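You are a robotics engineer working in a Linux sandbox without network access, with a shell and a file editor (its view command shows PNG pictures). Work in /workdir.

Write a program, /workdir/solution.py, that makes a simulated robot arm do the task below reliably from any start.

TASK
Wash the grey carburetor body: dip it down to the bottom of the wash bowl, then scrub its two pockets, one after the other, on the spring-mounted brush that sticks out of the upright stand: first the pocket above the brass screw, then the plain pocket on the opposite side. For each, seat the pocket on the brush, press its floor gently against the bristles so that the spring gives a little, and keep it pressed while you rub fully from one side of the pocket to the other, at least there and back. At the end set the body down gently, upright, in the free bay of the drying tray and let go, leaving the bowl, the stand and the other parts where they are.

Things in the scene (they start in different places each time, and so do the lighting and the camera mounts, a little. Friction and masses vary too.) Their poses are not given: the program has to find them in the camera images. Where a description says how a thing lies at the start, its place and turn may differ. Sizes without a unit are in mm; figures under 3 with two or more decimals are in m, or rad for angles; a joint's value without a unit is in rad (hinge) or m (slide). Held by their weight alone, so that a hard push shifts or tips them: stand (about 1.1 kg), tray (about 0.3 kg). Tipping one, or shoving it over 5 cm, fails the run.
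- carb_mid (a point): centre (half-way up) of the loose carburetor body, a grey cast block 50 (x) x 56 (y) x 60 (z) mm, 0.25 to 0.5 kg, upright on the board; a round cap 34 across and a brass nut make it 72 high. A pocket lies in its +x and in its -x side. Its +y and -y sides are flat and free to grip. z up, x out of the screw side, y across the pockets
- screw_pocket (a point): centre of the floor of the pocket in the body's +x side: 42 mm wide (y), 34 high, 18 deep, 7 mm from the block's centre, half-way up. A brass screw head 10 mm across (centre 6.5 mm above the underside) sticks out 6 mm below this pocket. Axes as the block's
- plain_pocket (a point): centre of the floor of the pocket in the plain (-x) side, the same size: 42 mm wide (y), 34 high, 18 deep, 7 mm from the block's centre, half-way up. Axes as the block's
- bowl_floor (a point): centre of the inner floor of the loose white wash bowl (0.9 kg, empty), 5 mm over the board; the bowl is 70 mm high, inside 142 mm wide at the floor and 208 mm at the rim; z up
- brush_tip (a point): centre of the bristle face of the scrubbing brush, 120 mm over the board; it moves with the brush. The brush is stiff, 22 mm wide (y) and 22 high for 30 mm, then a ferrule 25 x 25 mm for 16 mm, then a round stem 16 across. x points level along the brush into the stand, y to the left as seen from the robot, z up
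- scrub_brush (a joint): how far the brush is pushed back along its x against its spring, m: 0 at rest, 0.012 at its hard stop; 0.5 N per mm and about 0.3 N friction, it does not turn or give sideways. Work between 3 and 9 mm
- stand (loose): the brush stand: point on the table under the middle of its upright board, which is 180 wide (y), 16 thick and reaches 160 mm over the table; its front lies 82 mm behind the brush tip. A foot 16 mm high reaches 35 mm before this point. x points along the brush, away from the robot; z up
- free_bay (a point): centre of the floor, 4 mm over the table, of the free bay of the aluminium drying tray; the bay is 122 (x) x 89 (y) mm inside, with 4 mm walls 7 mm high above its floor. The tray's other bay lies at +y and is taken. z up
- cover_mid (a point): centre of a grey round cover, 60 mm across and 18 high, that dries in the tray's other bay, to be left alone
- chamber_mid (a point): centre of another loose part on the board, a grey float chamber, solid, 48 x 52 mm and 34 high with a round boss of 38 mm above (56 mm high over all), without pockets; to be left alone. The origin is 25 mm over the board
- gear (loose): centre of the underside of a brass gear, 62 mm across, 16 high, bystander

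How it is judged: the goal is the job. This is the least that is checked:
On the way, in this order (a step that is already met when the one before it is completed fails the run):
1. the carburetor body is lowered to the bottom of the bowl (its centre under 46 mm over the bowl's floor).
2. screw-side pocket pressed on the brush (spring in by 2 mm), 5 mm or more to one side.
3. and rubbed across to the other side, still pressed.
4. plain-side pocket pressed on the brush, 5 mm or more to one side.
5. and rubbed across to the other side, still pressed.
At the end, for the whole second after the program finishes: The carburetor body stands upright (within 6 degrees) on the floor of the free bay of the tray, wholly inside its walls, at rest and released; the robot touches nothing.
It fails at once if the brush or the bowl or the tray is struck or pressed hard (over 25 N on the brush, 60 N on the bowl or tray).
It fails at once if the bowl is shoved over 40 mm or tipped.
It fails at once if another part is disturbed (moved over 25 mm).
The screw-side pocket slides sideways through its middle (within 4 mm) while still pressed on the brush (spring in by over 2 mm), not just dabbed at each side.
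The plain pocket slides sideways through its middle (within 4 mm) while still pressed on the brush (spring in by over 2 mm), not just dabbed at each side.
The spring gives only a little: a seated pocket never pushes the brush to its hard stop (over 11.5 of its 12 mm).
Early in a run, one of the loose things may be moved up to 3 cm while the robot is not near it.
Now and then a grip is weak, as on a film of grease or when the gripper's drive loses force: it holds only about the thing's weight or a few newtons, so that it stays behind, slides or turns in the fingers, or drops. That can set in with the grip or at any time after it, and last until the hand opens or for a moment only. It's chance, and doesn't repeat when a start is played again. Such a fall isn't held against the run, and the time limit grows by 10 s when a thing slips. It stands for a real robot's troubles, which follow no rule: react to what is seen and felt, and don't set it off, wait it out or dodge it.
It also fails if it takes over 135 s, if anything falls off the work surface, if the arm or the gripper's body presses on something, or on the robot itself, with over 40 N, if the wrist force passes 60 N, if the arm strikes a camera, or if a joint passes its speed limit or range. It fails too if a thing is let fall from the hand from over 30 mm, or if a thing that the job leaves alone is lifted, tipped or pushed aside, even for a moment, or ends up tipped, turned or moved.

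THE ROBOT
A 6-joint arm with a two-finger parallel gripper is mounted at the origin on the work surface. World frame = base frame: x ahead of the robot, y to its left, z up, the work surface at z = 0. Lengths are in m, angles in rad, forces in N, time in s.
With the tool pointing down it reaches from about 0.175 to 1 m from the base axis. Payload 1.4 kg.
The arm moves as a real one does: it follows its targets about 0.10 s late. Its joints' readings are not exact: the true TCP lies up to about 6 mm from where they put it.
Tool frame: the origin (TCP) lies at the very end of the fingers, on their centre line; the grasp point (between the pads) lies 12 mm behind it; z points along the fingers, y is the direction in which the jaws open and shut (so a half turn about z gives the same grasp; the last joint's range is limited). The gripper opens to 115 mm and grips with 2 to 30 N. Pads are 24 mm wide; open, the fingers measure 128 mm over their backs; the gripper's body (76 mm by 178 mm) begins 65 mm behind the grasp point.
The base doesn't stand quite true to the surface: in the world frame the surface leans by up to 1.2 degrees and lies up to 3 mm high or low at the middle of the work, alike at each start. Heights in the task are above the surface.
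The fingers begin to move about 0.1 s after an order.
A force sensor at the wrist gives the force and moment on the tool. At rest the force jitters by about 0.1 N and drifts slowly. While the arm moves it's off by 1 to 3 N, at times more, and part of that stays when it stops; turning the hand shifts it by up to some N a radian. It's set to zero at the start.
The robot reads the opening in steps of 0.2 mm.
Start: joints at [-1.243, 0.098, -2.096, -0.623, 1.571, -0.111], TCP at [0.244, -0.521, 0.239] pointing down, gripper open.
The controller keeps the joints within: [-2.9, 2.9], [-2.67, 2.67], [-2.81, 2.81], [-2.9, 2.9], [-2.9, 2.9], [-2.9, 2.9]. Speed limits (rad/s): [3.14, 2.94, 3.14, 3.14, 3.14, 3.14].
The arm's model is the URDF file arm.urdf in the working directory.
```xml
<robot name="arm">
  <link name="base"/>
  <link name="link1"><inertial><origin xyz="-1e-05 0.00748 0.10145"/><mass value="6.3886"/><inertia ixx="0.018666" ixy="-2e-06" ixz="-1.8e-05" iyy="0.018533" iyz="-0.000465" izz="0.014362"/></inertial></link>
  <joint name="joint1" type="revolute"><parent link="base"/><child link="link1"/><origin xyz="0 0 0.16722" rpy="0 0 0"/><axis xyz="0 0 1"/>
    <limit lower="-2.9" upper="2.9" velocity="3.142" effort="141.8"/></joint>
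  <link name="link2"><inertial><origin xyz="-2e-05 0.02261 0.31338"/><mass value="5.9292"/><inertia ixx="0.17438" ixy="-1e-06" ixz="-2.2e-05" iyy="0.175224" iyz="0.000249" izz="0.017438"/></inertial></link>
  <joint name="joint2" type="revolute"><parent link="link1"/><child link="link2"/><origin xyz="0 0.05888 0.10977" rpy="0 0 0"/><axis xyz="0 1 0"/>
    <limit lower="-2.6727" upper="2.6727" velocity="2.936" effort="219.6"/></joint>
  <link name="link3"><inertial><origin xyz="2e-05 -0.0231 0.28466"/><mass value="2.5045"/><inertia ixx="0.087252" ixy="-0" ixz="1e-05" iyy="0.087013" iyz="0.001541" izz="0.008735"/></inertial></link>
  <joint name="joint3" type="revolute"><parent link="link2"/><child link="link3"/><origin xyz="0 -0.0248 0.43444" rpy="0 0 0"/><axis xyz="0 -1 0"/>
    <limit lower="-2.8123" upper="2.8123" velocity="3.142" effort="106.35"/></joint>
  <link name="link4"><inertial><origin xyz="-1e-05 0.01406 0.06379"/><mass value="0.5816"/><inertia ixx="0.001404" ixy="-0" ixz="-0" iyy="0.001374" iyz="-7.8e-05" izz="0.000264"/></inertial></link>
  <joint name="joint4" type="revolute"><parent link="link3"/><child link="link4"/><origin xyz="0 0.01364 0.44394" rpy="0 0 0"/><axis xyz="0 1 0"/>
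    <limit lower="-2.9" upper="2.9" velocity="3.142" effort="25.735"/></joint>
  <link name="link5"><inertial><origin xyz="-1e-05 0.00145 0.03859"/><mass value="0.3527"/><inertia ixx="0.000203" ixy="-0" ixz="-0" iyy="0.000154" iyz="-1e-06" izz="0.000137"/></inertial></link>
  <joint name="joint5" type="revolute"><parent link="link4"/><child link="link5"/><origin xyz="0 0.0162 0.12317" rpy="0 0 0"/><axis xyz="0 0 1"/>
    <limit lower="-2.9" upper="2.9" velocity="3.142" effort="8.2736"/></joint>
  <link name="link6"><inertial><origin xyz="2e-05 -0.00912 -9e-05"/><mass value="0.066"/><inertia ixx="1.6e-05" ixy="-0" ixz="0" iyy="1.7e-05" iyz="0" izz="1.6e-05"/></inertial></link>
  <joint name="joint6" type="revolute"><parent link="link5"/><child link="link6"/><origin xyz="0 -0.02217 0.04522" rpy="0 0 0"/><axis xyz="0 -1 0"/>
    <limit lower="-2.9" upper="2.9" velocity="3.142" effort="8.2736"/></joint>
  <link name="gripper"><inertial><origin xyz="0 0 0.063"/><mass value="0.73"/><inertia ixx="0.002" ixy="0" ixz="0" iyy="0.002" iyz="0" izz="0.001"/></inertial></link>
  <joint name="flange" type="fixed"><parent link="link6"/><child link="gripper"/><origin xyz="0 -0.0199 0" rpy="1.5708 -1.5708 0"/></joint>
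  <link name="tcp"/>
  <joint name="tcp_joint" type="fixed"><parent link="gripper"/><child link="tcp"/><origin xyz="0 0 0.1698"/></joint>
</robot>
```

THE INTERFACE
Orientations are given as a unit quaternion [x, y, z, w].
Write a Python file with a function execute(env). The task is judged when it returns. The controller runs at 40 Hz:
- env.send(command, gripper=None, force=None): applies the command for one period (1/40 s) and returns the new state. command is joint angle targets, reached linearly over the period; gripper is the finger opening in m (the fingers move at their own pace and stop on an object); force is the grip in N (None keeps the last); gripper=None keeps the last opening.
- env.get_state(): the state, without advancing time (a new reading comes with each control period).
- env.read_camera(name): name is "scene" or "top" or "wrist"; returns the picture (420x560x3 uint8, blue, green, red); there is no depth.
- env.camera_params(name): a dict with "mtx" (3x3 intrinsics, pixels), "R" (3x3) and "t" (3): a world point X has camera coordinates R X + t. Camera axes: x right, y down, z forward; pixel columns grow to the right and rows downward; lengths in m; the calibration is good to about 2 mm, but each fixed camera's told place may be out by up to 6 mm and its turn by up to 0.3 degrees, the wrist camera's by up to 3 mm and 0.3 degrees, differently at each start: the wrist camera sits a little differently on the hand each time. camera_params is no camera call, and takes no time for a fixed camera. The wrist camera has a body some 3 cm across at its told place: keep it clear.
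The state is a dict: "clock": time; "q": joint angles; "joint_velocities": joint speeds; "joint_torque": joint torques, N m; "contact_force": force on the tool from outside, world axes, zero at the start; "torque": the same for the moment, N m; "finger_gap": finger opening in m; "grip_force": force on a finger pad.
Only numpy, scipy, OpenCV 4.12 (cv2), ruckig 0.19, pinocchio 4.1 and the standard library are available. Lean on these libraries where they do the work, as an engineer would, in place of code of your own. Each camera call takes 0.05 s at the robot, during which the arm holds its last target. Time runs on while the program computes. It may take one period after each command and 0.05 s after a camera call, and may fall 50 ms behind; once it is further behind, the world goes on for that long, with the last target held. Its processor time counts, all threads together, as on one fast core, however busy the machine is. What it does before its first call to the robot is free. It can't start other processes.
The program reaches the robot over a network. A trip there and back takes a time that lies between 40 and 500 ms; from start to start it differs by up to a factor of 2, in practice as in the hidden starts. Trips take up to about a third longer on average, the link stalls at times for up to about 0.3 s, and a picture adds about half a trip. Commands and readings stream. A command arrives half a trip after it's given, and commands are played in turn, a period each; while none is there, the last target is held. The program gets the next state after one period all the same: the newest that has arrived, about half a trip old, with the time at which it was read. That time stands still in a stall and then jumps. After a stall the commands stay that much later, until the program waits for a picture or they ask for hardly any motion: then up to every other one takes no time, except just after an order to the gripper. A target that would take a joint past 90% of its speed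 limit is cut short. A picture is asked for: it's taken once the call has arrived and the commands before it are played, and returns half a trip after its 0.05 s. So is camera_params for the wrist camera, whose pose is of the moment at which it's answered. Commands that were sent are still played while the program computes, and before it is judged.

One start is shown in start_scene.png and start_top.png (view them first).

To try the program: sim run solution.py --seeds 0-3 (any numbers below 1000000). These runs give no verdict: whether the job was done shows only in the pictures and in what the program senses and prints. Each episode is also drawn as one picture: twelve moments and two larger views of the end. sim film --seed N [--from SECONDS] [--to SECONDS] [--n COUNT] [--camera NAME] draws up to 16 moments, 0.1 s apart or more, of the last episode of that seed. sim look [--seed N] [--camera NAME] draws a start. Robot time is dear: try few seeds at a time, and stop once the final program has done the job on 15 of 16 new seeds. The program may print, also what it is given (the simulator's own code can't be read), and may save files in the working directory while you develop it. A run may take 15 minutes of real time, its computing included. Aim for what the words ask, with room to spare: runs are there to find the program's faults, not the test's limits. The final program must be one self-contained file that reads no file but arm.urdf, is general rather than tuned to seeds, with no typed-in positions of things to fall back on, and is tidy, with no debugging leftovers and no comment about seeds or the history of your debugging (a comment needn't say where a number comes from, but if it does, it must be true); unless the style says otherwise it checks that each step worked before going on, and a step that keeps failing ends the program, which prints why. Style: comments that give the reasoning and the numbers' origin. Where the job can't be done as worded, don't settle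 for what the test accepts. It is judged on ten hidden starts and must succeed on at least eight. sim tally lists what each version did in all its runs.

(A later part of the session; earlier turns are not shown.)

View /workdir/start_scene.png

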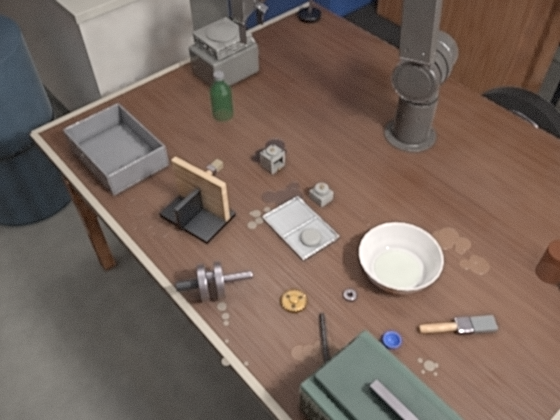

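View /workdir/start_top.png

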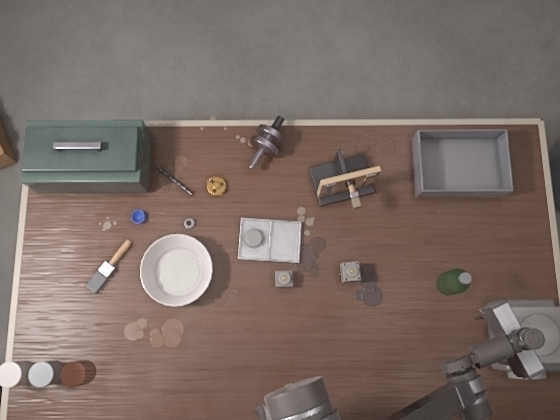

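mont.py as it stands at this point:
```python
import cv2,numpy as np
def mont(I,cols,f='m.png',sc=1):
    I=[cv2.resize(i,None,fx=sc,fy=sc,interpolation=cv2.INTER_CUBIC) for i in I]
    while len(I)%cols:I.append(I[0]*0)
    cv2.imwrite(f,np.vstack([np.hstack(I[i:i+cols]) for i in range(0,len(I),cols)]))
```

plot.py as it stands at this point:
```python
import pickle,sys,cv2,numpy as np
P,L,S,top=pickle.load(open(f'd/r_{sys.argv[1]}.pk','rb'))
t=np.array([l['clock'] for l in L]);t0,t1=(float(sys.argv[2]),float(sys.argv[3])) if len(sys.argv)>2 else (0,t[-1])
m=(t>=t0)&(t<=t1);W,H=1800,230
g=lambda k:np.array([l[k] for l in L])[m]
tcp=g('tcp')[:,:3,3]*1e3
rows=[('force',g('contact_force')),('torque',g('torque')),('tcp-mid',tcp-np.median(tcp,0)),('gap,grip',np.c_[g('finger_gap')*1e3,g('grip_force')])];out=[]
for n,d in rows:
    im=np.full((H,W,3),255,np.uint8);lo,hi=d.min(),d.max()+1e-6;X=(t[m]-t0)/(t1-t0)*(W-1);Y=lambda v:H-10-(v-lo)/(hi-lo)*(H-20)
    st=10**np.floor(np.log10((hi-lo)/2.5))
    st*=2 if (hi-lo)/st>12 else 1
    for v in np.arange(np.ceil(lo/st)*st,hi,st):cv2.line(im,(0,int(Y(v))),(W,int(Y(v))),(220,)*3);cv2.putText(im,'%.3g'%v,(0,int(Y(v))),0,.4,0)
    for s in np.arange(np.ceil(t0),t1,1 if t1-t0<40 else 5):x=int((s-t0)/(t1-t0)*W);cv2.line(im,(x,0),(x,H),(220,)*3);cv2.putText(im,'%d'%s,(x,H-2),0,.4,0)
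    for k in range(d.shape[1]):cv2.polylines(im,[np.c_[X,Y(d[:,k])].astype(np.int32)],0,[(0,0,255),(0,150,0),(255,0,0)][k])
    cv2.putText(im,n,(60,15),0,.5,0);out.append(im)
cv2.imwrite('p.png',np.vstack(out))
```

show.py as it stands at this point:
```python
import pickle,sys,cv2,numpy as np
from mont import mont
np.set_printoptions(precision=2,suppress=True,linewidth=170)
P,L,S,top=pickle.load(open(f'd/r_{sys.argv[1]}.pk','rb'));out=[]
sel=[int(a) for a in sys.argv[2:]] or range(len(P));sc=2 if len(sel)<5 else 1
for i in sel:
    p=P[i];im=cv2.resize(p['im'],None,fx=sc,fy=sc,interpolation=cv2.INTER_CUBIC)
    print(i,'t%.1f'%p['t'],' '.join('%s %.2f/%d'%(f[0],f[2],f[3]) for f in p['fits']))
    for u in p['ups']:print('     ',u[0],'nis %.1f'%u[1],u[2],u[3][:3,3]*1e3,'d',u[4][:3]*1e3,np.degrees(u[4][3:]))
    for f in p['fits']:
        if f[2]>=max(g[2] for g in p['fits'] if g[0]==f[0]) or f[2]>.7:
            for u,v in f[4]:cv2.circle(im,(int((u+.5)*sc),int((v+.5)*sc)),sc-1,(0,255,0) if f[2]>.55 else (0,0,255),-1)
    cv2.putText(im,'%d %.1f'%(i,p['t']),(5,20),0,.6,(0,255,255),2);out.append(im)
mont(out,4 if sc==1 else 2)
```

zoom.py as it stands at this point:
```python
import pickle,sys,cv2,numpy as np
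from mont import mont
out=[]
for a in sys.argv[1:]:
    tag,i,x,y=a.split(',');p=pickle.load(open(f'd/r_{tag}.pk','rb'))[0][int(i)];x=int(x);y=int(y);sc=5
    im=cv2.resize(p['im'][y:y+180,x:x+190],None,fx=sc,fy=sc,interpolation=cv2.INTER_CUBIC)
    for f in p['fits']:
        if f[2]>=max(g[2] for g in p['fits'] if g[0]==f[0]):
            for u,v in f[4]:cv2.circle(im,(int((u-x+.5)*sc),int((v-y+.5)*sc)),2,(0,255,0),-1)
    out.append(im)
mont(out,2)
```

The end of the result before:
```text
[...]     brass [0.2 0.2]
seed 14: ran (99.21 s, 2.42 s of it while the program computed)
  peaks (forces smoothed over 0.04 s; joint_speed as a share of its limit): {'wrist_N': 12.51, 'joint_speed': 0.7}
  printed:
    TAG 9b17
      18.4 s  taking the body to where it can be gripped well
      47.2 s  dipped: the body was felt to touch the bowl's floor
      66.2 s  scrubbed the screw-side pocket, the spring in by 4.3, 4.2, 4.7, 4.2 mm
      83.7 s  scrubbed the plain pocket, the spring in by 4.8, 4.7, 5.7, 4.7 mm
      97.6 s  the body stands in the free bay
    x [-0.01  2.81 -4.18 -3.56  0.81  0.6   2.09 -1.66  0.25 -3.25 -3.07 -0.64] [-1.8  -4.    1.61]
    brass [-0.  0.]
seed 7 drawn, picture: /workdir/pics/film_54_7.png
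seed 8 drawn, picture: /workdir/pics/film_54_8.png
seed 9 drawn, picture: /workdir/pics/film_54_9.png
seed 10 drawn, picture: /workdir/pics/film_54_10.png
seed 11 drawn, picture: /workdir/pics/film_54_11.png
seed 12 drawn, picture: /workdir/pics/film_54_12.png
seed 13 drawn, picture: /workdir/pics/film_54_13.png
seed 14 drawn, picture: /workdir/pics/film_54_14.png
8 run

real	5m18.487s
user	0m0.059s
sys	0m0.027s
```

```bash
cd /workdir; T="3a2b 0433 f528 d62b e674 672e 65cd 9b17"; python3 chk.py $T; cat > sm.py <<'E'
import pickle,sys,numpy as np,cv2
from mont import mont
np.set_printoptions(precision=1,suppress=True,linewidth=200);out=[]
for tag in sys.argv[1:]:
    P,L,S,top=pickle.load(open(f'd/r_{tag}.pk','rb'))
    sup={}
    for p in P:
        for u in p['ups']:
            n='body' if u[0]=='held' else u[0];sup.setdefault(u[0],[]).append(max(f[2] for f in p['fits'] if f[0]==n))
    st=[u[3] for p in P for u in p['ups'] if u[0]=='stand']
    hd=np.array([u[3][:3,3]*1e3 for p in P[-11:] for u in p['ups'] if u[0]=='held'])
    print(tag,{k:round(min(v),2) for k,v in sup.items()},'stand',[(s[:2,3]-st[0][:2,3])*1e3 for s in st[1:]],'held ptp',np.ptp(hd,axis=0),'rej',[(u[0],round(u[1])) for p in P for u in p['ups'] if not u[2]],'last %.2f'%P[-1]['fits'][0][2])
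    for k in ('screw','plain'):
        t=[t for t,s in S if k+'-side pocket' in s or k+' pocket' in s][-1];i=max(i for i,p in enumerate(P) if p['t']<t);out.append(P[i-2]['im'][:400,130:430])
    out.append(P[-1]['im'][:400,130:430])
mont(out,6,'m.png',.9)
E
python3 sm.py $T; cp m.png m0.png; python3 plot.py 9b17 8 32; python3 show.py 9b17 0 1 2 3 4 5 6 7 >/dev/null; cp m.png m1.png;  python3 show.py 672e 0 1 2 3 4 5 6 7 >/dev/null; python3 -c "
import cv2,numpy as np;cv2.imwrite('m1.png',np.vstack([cv2.imread('m1.png'),cv2.imread('m.png')]))"
```

View /workdir/m0.png

View /workdir/m1.png

View /workdir/p.png

```text
3a2b | depth 4.2 ferrule 4.3 y -0.0 board 0.2 => spring 4.1 (0.81 0.83) | touch t25 z2.8 pk10 | touch t72 z3.0 pk9
0433 | depth 4.1 ferrule 4.5 y -0.1 board 1.4 => spring 3.1 (0.74 0.85) | touch t25 z3.2 pk11 | touch t73 z2.1 pk10
f528 | depth 4.1 ferrule 4.5 y 0.0 board 0.9 => spring 3.6 (0.79 0.98) | touch t26 z3.7 pk15 | touch t76 z3.3 pk13
d62b | depth 4.9 ferrule 4.4 y 1.0 board 1.7 => spring 2.6 (0.85 0.32) | touch t25 z3.5 pk9 | touch t78 z3.5 pk9
e674 | depth 4.1 ferrule 4.8 y -0.3 board 0.7 => spring 4.1 (0.69 0.83) | touch t25 z4.0 pk11 | touch t73 z1.6 pk11
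672e | depth 4.7 ferrule 3.5 y 0.3 board 0.1 => spring 3.4 (0.89 0.88) | touch t24 z0.6 pk14 | touch t48 z4.4 pk7 | touch t98 z2.8 pk7
65cd | depth 4.1 ferrule 3.6 y 0.4 board -0.4 => spring 4.0 (0.73 0.98) | touch t28 z3.4 pk10 | touch t78 z1.9 pk10
9b17 | depth 4.1 ferrule 4.0 y 0.1 board -0.4 => spring 4.4 (0.88 0.73) | touch t23 z0.8 pk12 | touch t45 z8.2 pk17 | touch t93 z4.6 pk10
3a2b {'body': np.float64(0.91), 'chamber': np.float64(0.74), 'held': np.float64(0.74), 'bowl': np.float64(1.0), 'stand': np.float64(0.97), 'tray': np.float64(0.94)} stand [array([2.1, 1.3])] held ptp [0.8 0.2 1. ] rej [] last 0.98
0433 {'body': np.float64(0.88), 'chamber': np.float64(0.86), 'stand': np.float64(0.83), 'held': np.float64(0.74), 'bowl': np.float64(0.98), 'tray': np.float64(0.94)} stand [array([ 3.1, -0.4]), array([5.4, 0. ])] held ptp [1.2 0.3 1.3] rej [] last 0.97
f528 {'body': np.float64(0.9), 'chamber': np.float64(0.93), 'held': np.float64(0.71), 'bowl': np.float64(1.0), 'stand': np.float64(0.93), 'tray': np.float64(0.94)} stand [array([1.8, 0.4])] held ptp [1.5 0.4 1.1] rej [] last 0.92
d62b {'chamber': np.float64(0.96), 'body': np.float64(0.87), 'held': np.float64(0.75), 'bowl': np.float64(1.0), 'stand': np.float64(0.61), 'tray': np.float64(0.94)} stand [array([1.8, 1.2])] held ptp [1.3 0.4 1.8] rej [] last 0.84
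e674 {'body': np.float64(0.83), 'chamber': np.float64(0.95), 'held': np.float64(0.75), 'bowl': np.float64(0.96), 'stand': np.float64(0.87), 'tray': np.float64(0.94)} stand [array([1.6, 0.2])] held ptp [1.1 0.1 1.4] rej [] last 0.80
672e {'body': np.float64(0.89), 'chamber': np.float64(0.94), 'stand': np.float64(0.88), 'held': np.float64(0.77), 'bowl': np.float64(1.0), 'tray': np.float64(0.95)} stand [array([0. , 0.6]), array([0.5, 2.3]), array([2.1, 2.8])] held ptp [2.4 0.2 2.4] rej [('body', 30)] last 0.85
65cd {'body': np.float64(0.89), 'chamber': np.float64(0.99), 'stand': np.float64(0.85), 'held': np.float64(0.77), 'bowl': np.float64(1.0), 'tray': np.float64(0.94)} stand [array([1.7, 1.8]), array([2.5, 2.1])] held ptp [1.2 0.2 2.7] rej [] last 0.84
9b17 {'chamber': np.float64(0.97), 'body': np.float64(0.84), 'stand': np.float64(0.94), 'held': np.float64(0.68), 'bowl': np.float64(0.9), 'tray': np.float64(0.94)} stand [array([2.4, 0.8]), array([0.3, 1.4]), array([1.3, 0.7]), array([1.8, 0.8])] held ptp [0.8 0.1 0.7] rej [] last 0.90
```

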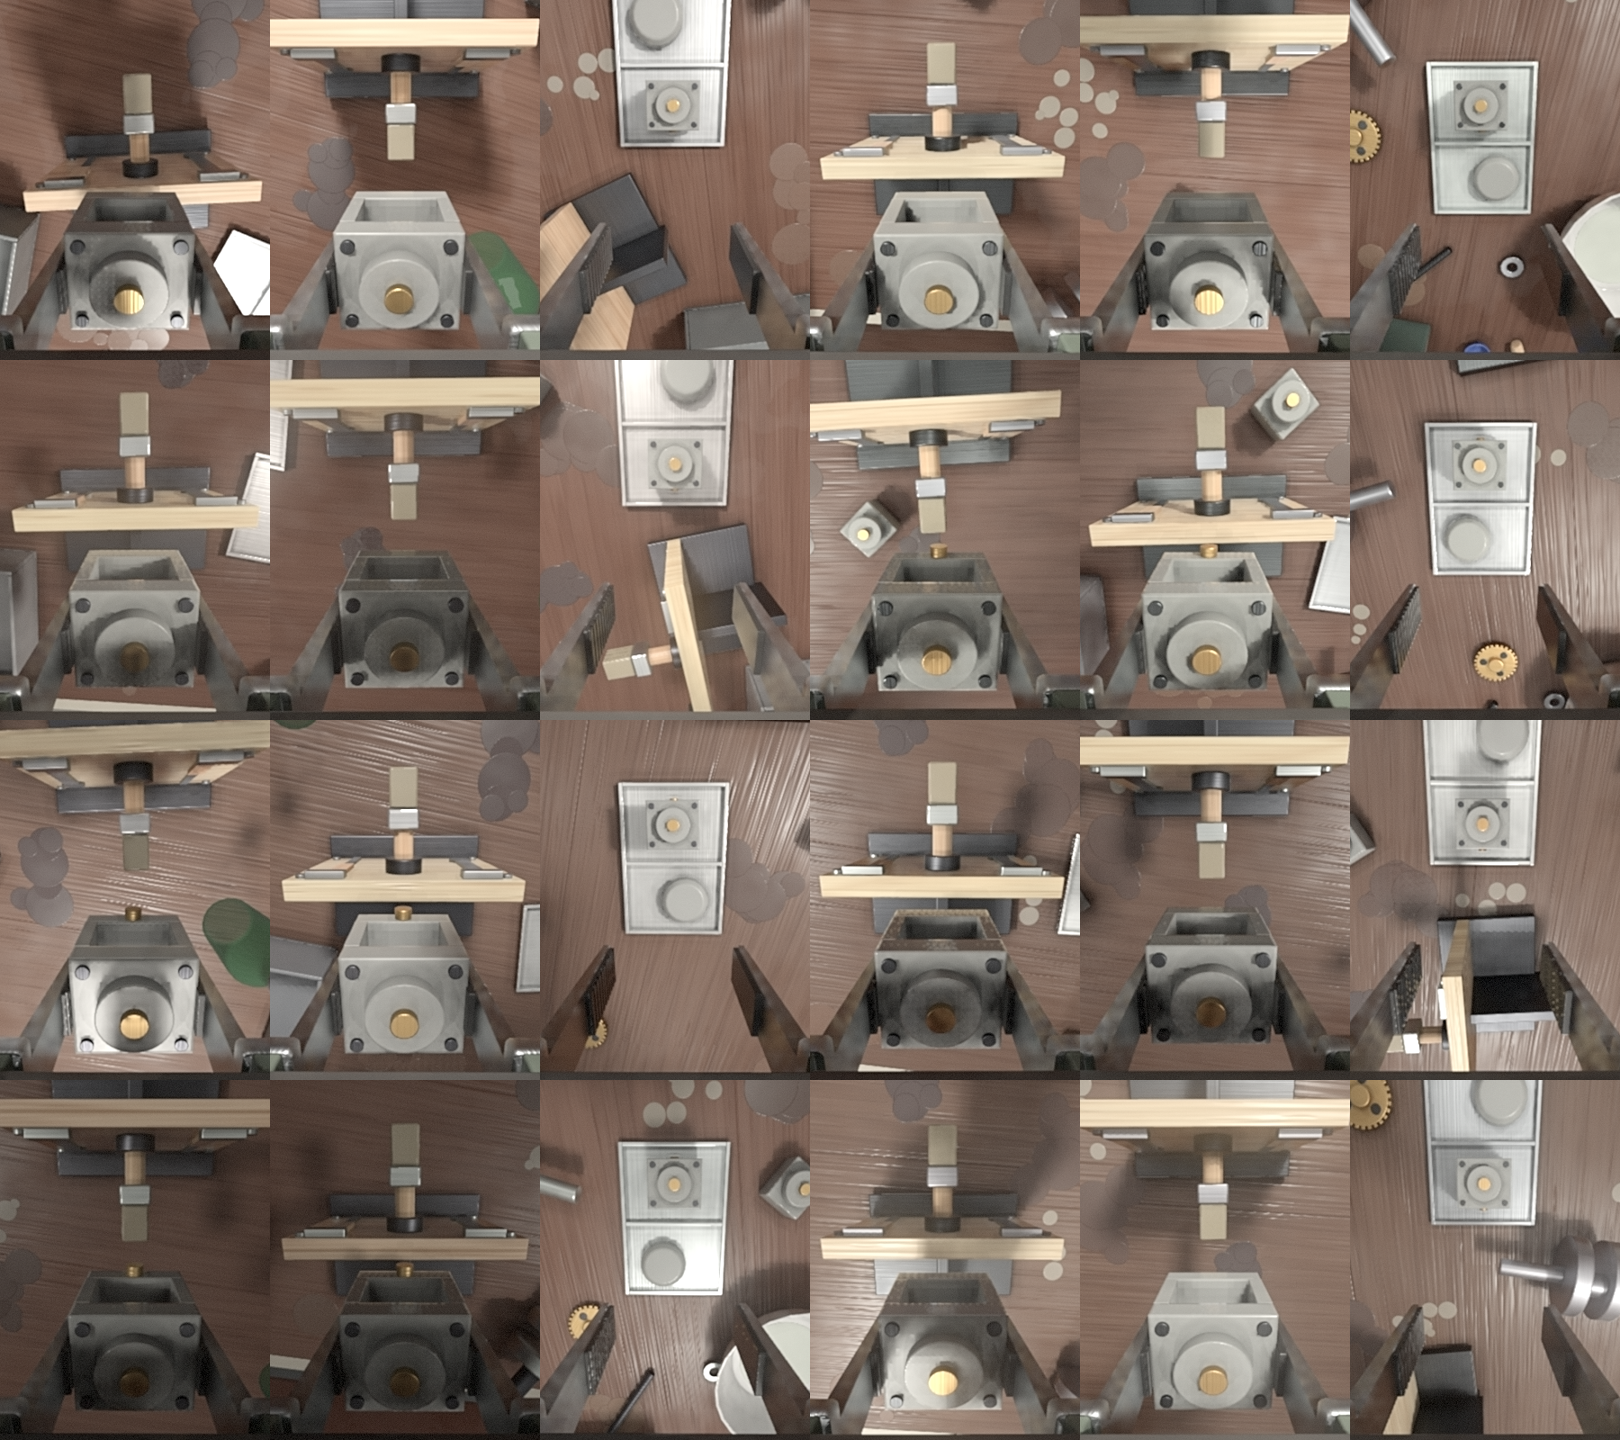

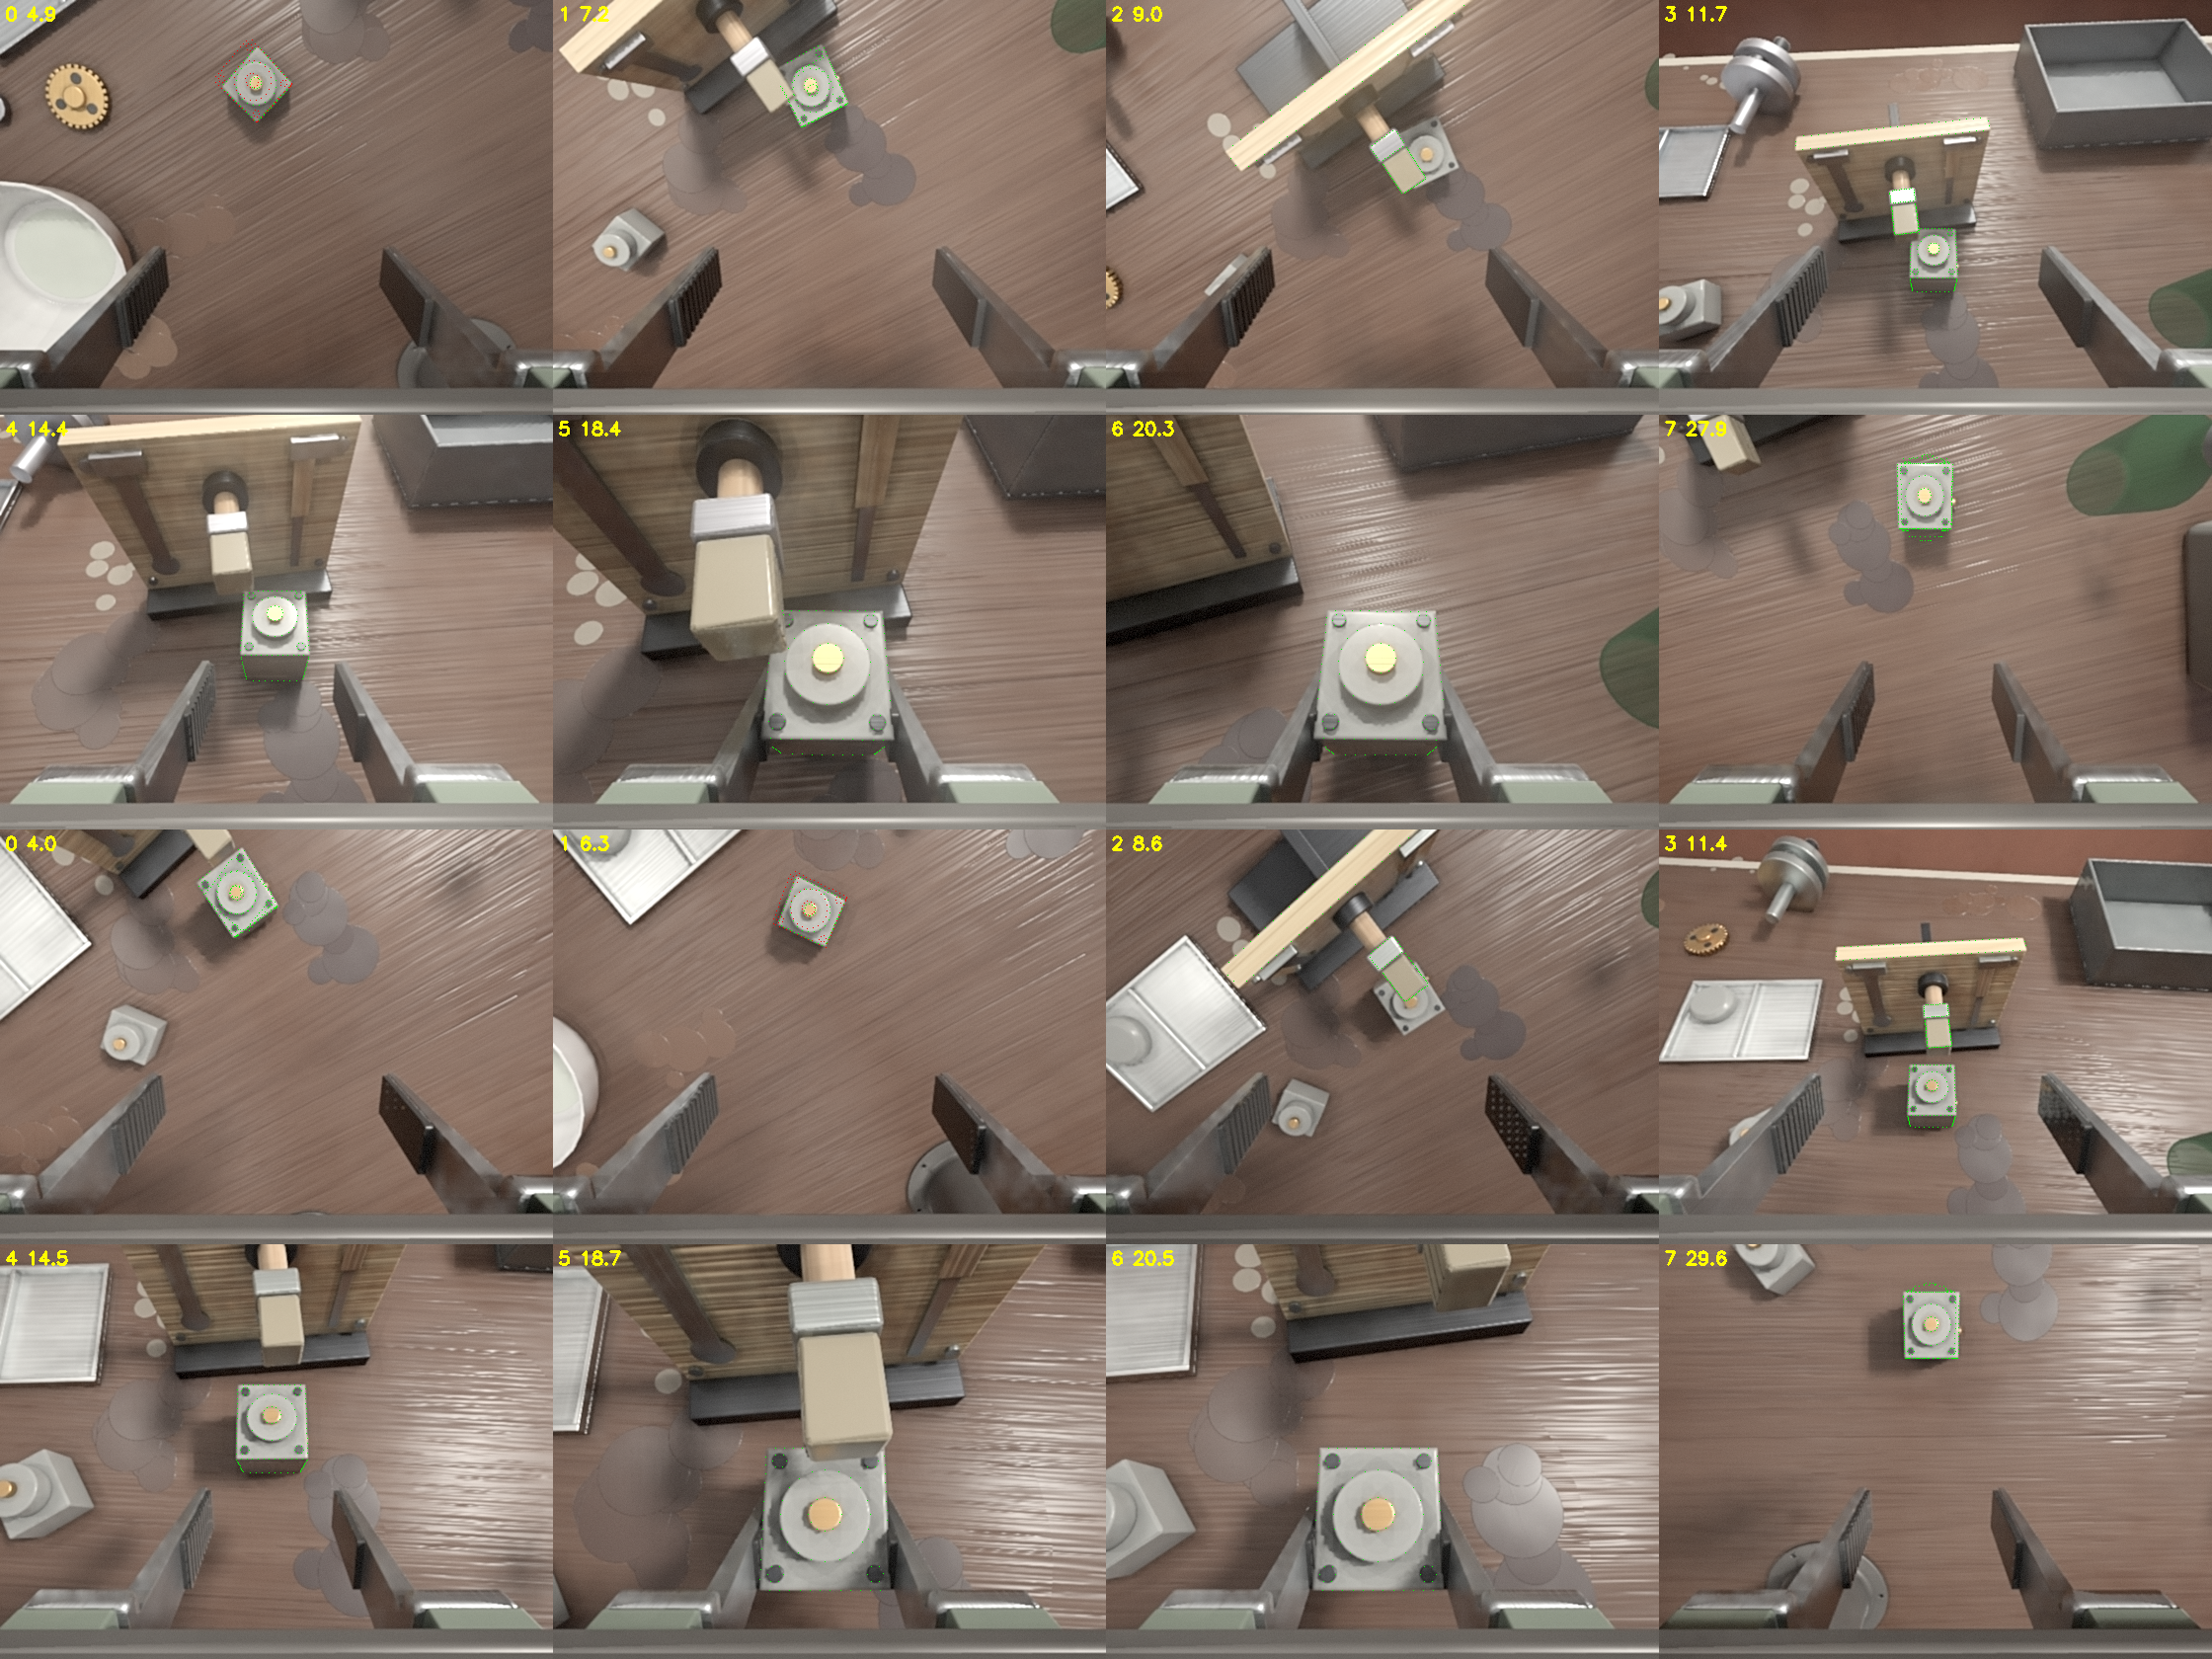

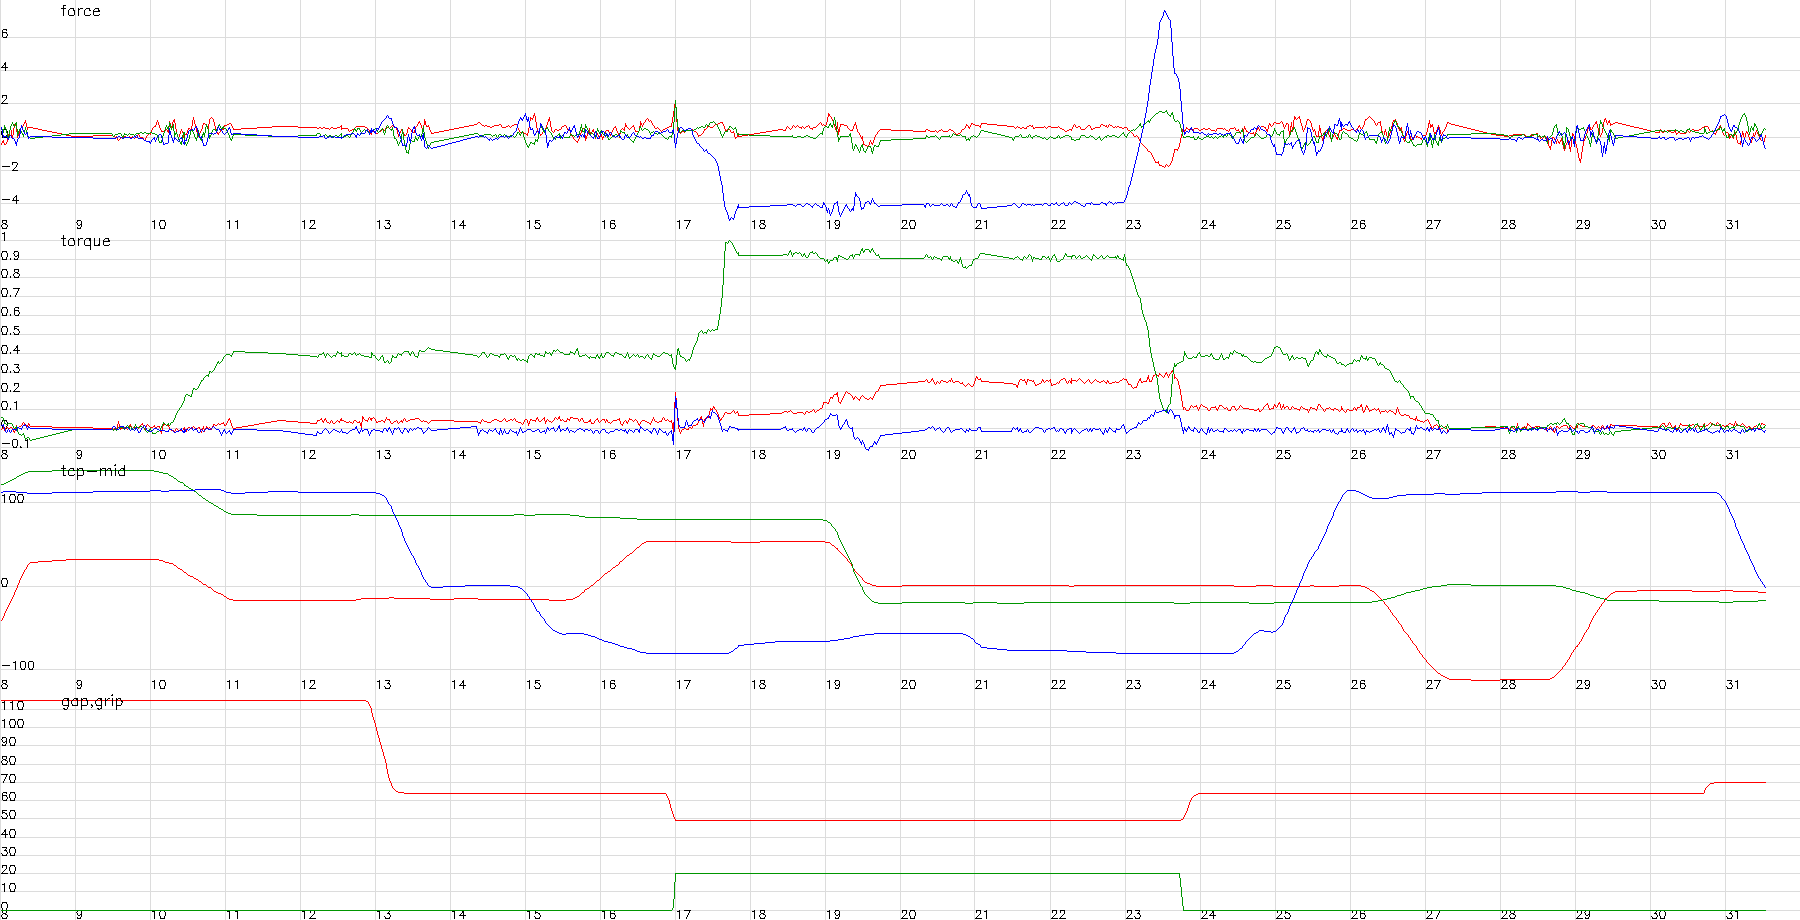

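```bash
cd /workdir; python3 show.py d62b | grep -B1 -A1 "stand" | cut -c1-200;  python3 zoom.py d62b,8,170,40 d62b,11,180,40 d62b,8,60,0 d62b,8,320,0
```

View /workdir/m.png

```text
      held nis 0.4 True [ 0.3   0.26 19.14] d [ 0.03  0.05 -0.02] [-0.16  0.01 -0.  ]
8 t31.6 stand 0.64/141 body 0.78/156
      stand nis 12.0 True [ 581.95 -256.13   -0.47] d [-1.47  0.18 -0.47] [-0.   -0.06 -0.02]
      held nis 1.0 True [ 0.42  0.36 18.36] d [0.04 0.08 0.  ] [-0.16 -0.   -0.17]
--
      held nis 0.3 True [ 0.5   0.31 18.21] d [-0.01 -0.08  0.  ] [ 0.07 -0.    0.  ]
11 t52.5 stand 0.61/141 body 0.85/156
      stand nis 3.6 True [ 583.8  -254.95   -0.4 ] d [1.8  1.18 0.07] [ 0.    0.01 -0.21]
      held nis 0.2 True [ 1.48  0.33 18.45] d [0.01 0.03 0.01] [ 0.15  0.   -0.04]
```

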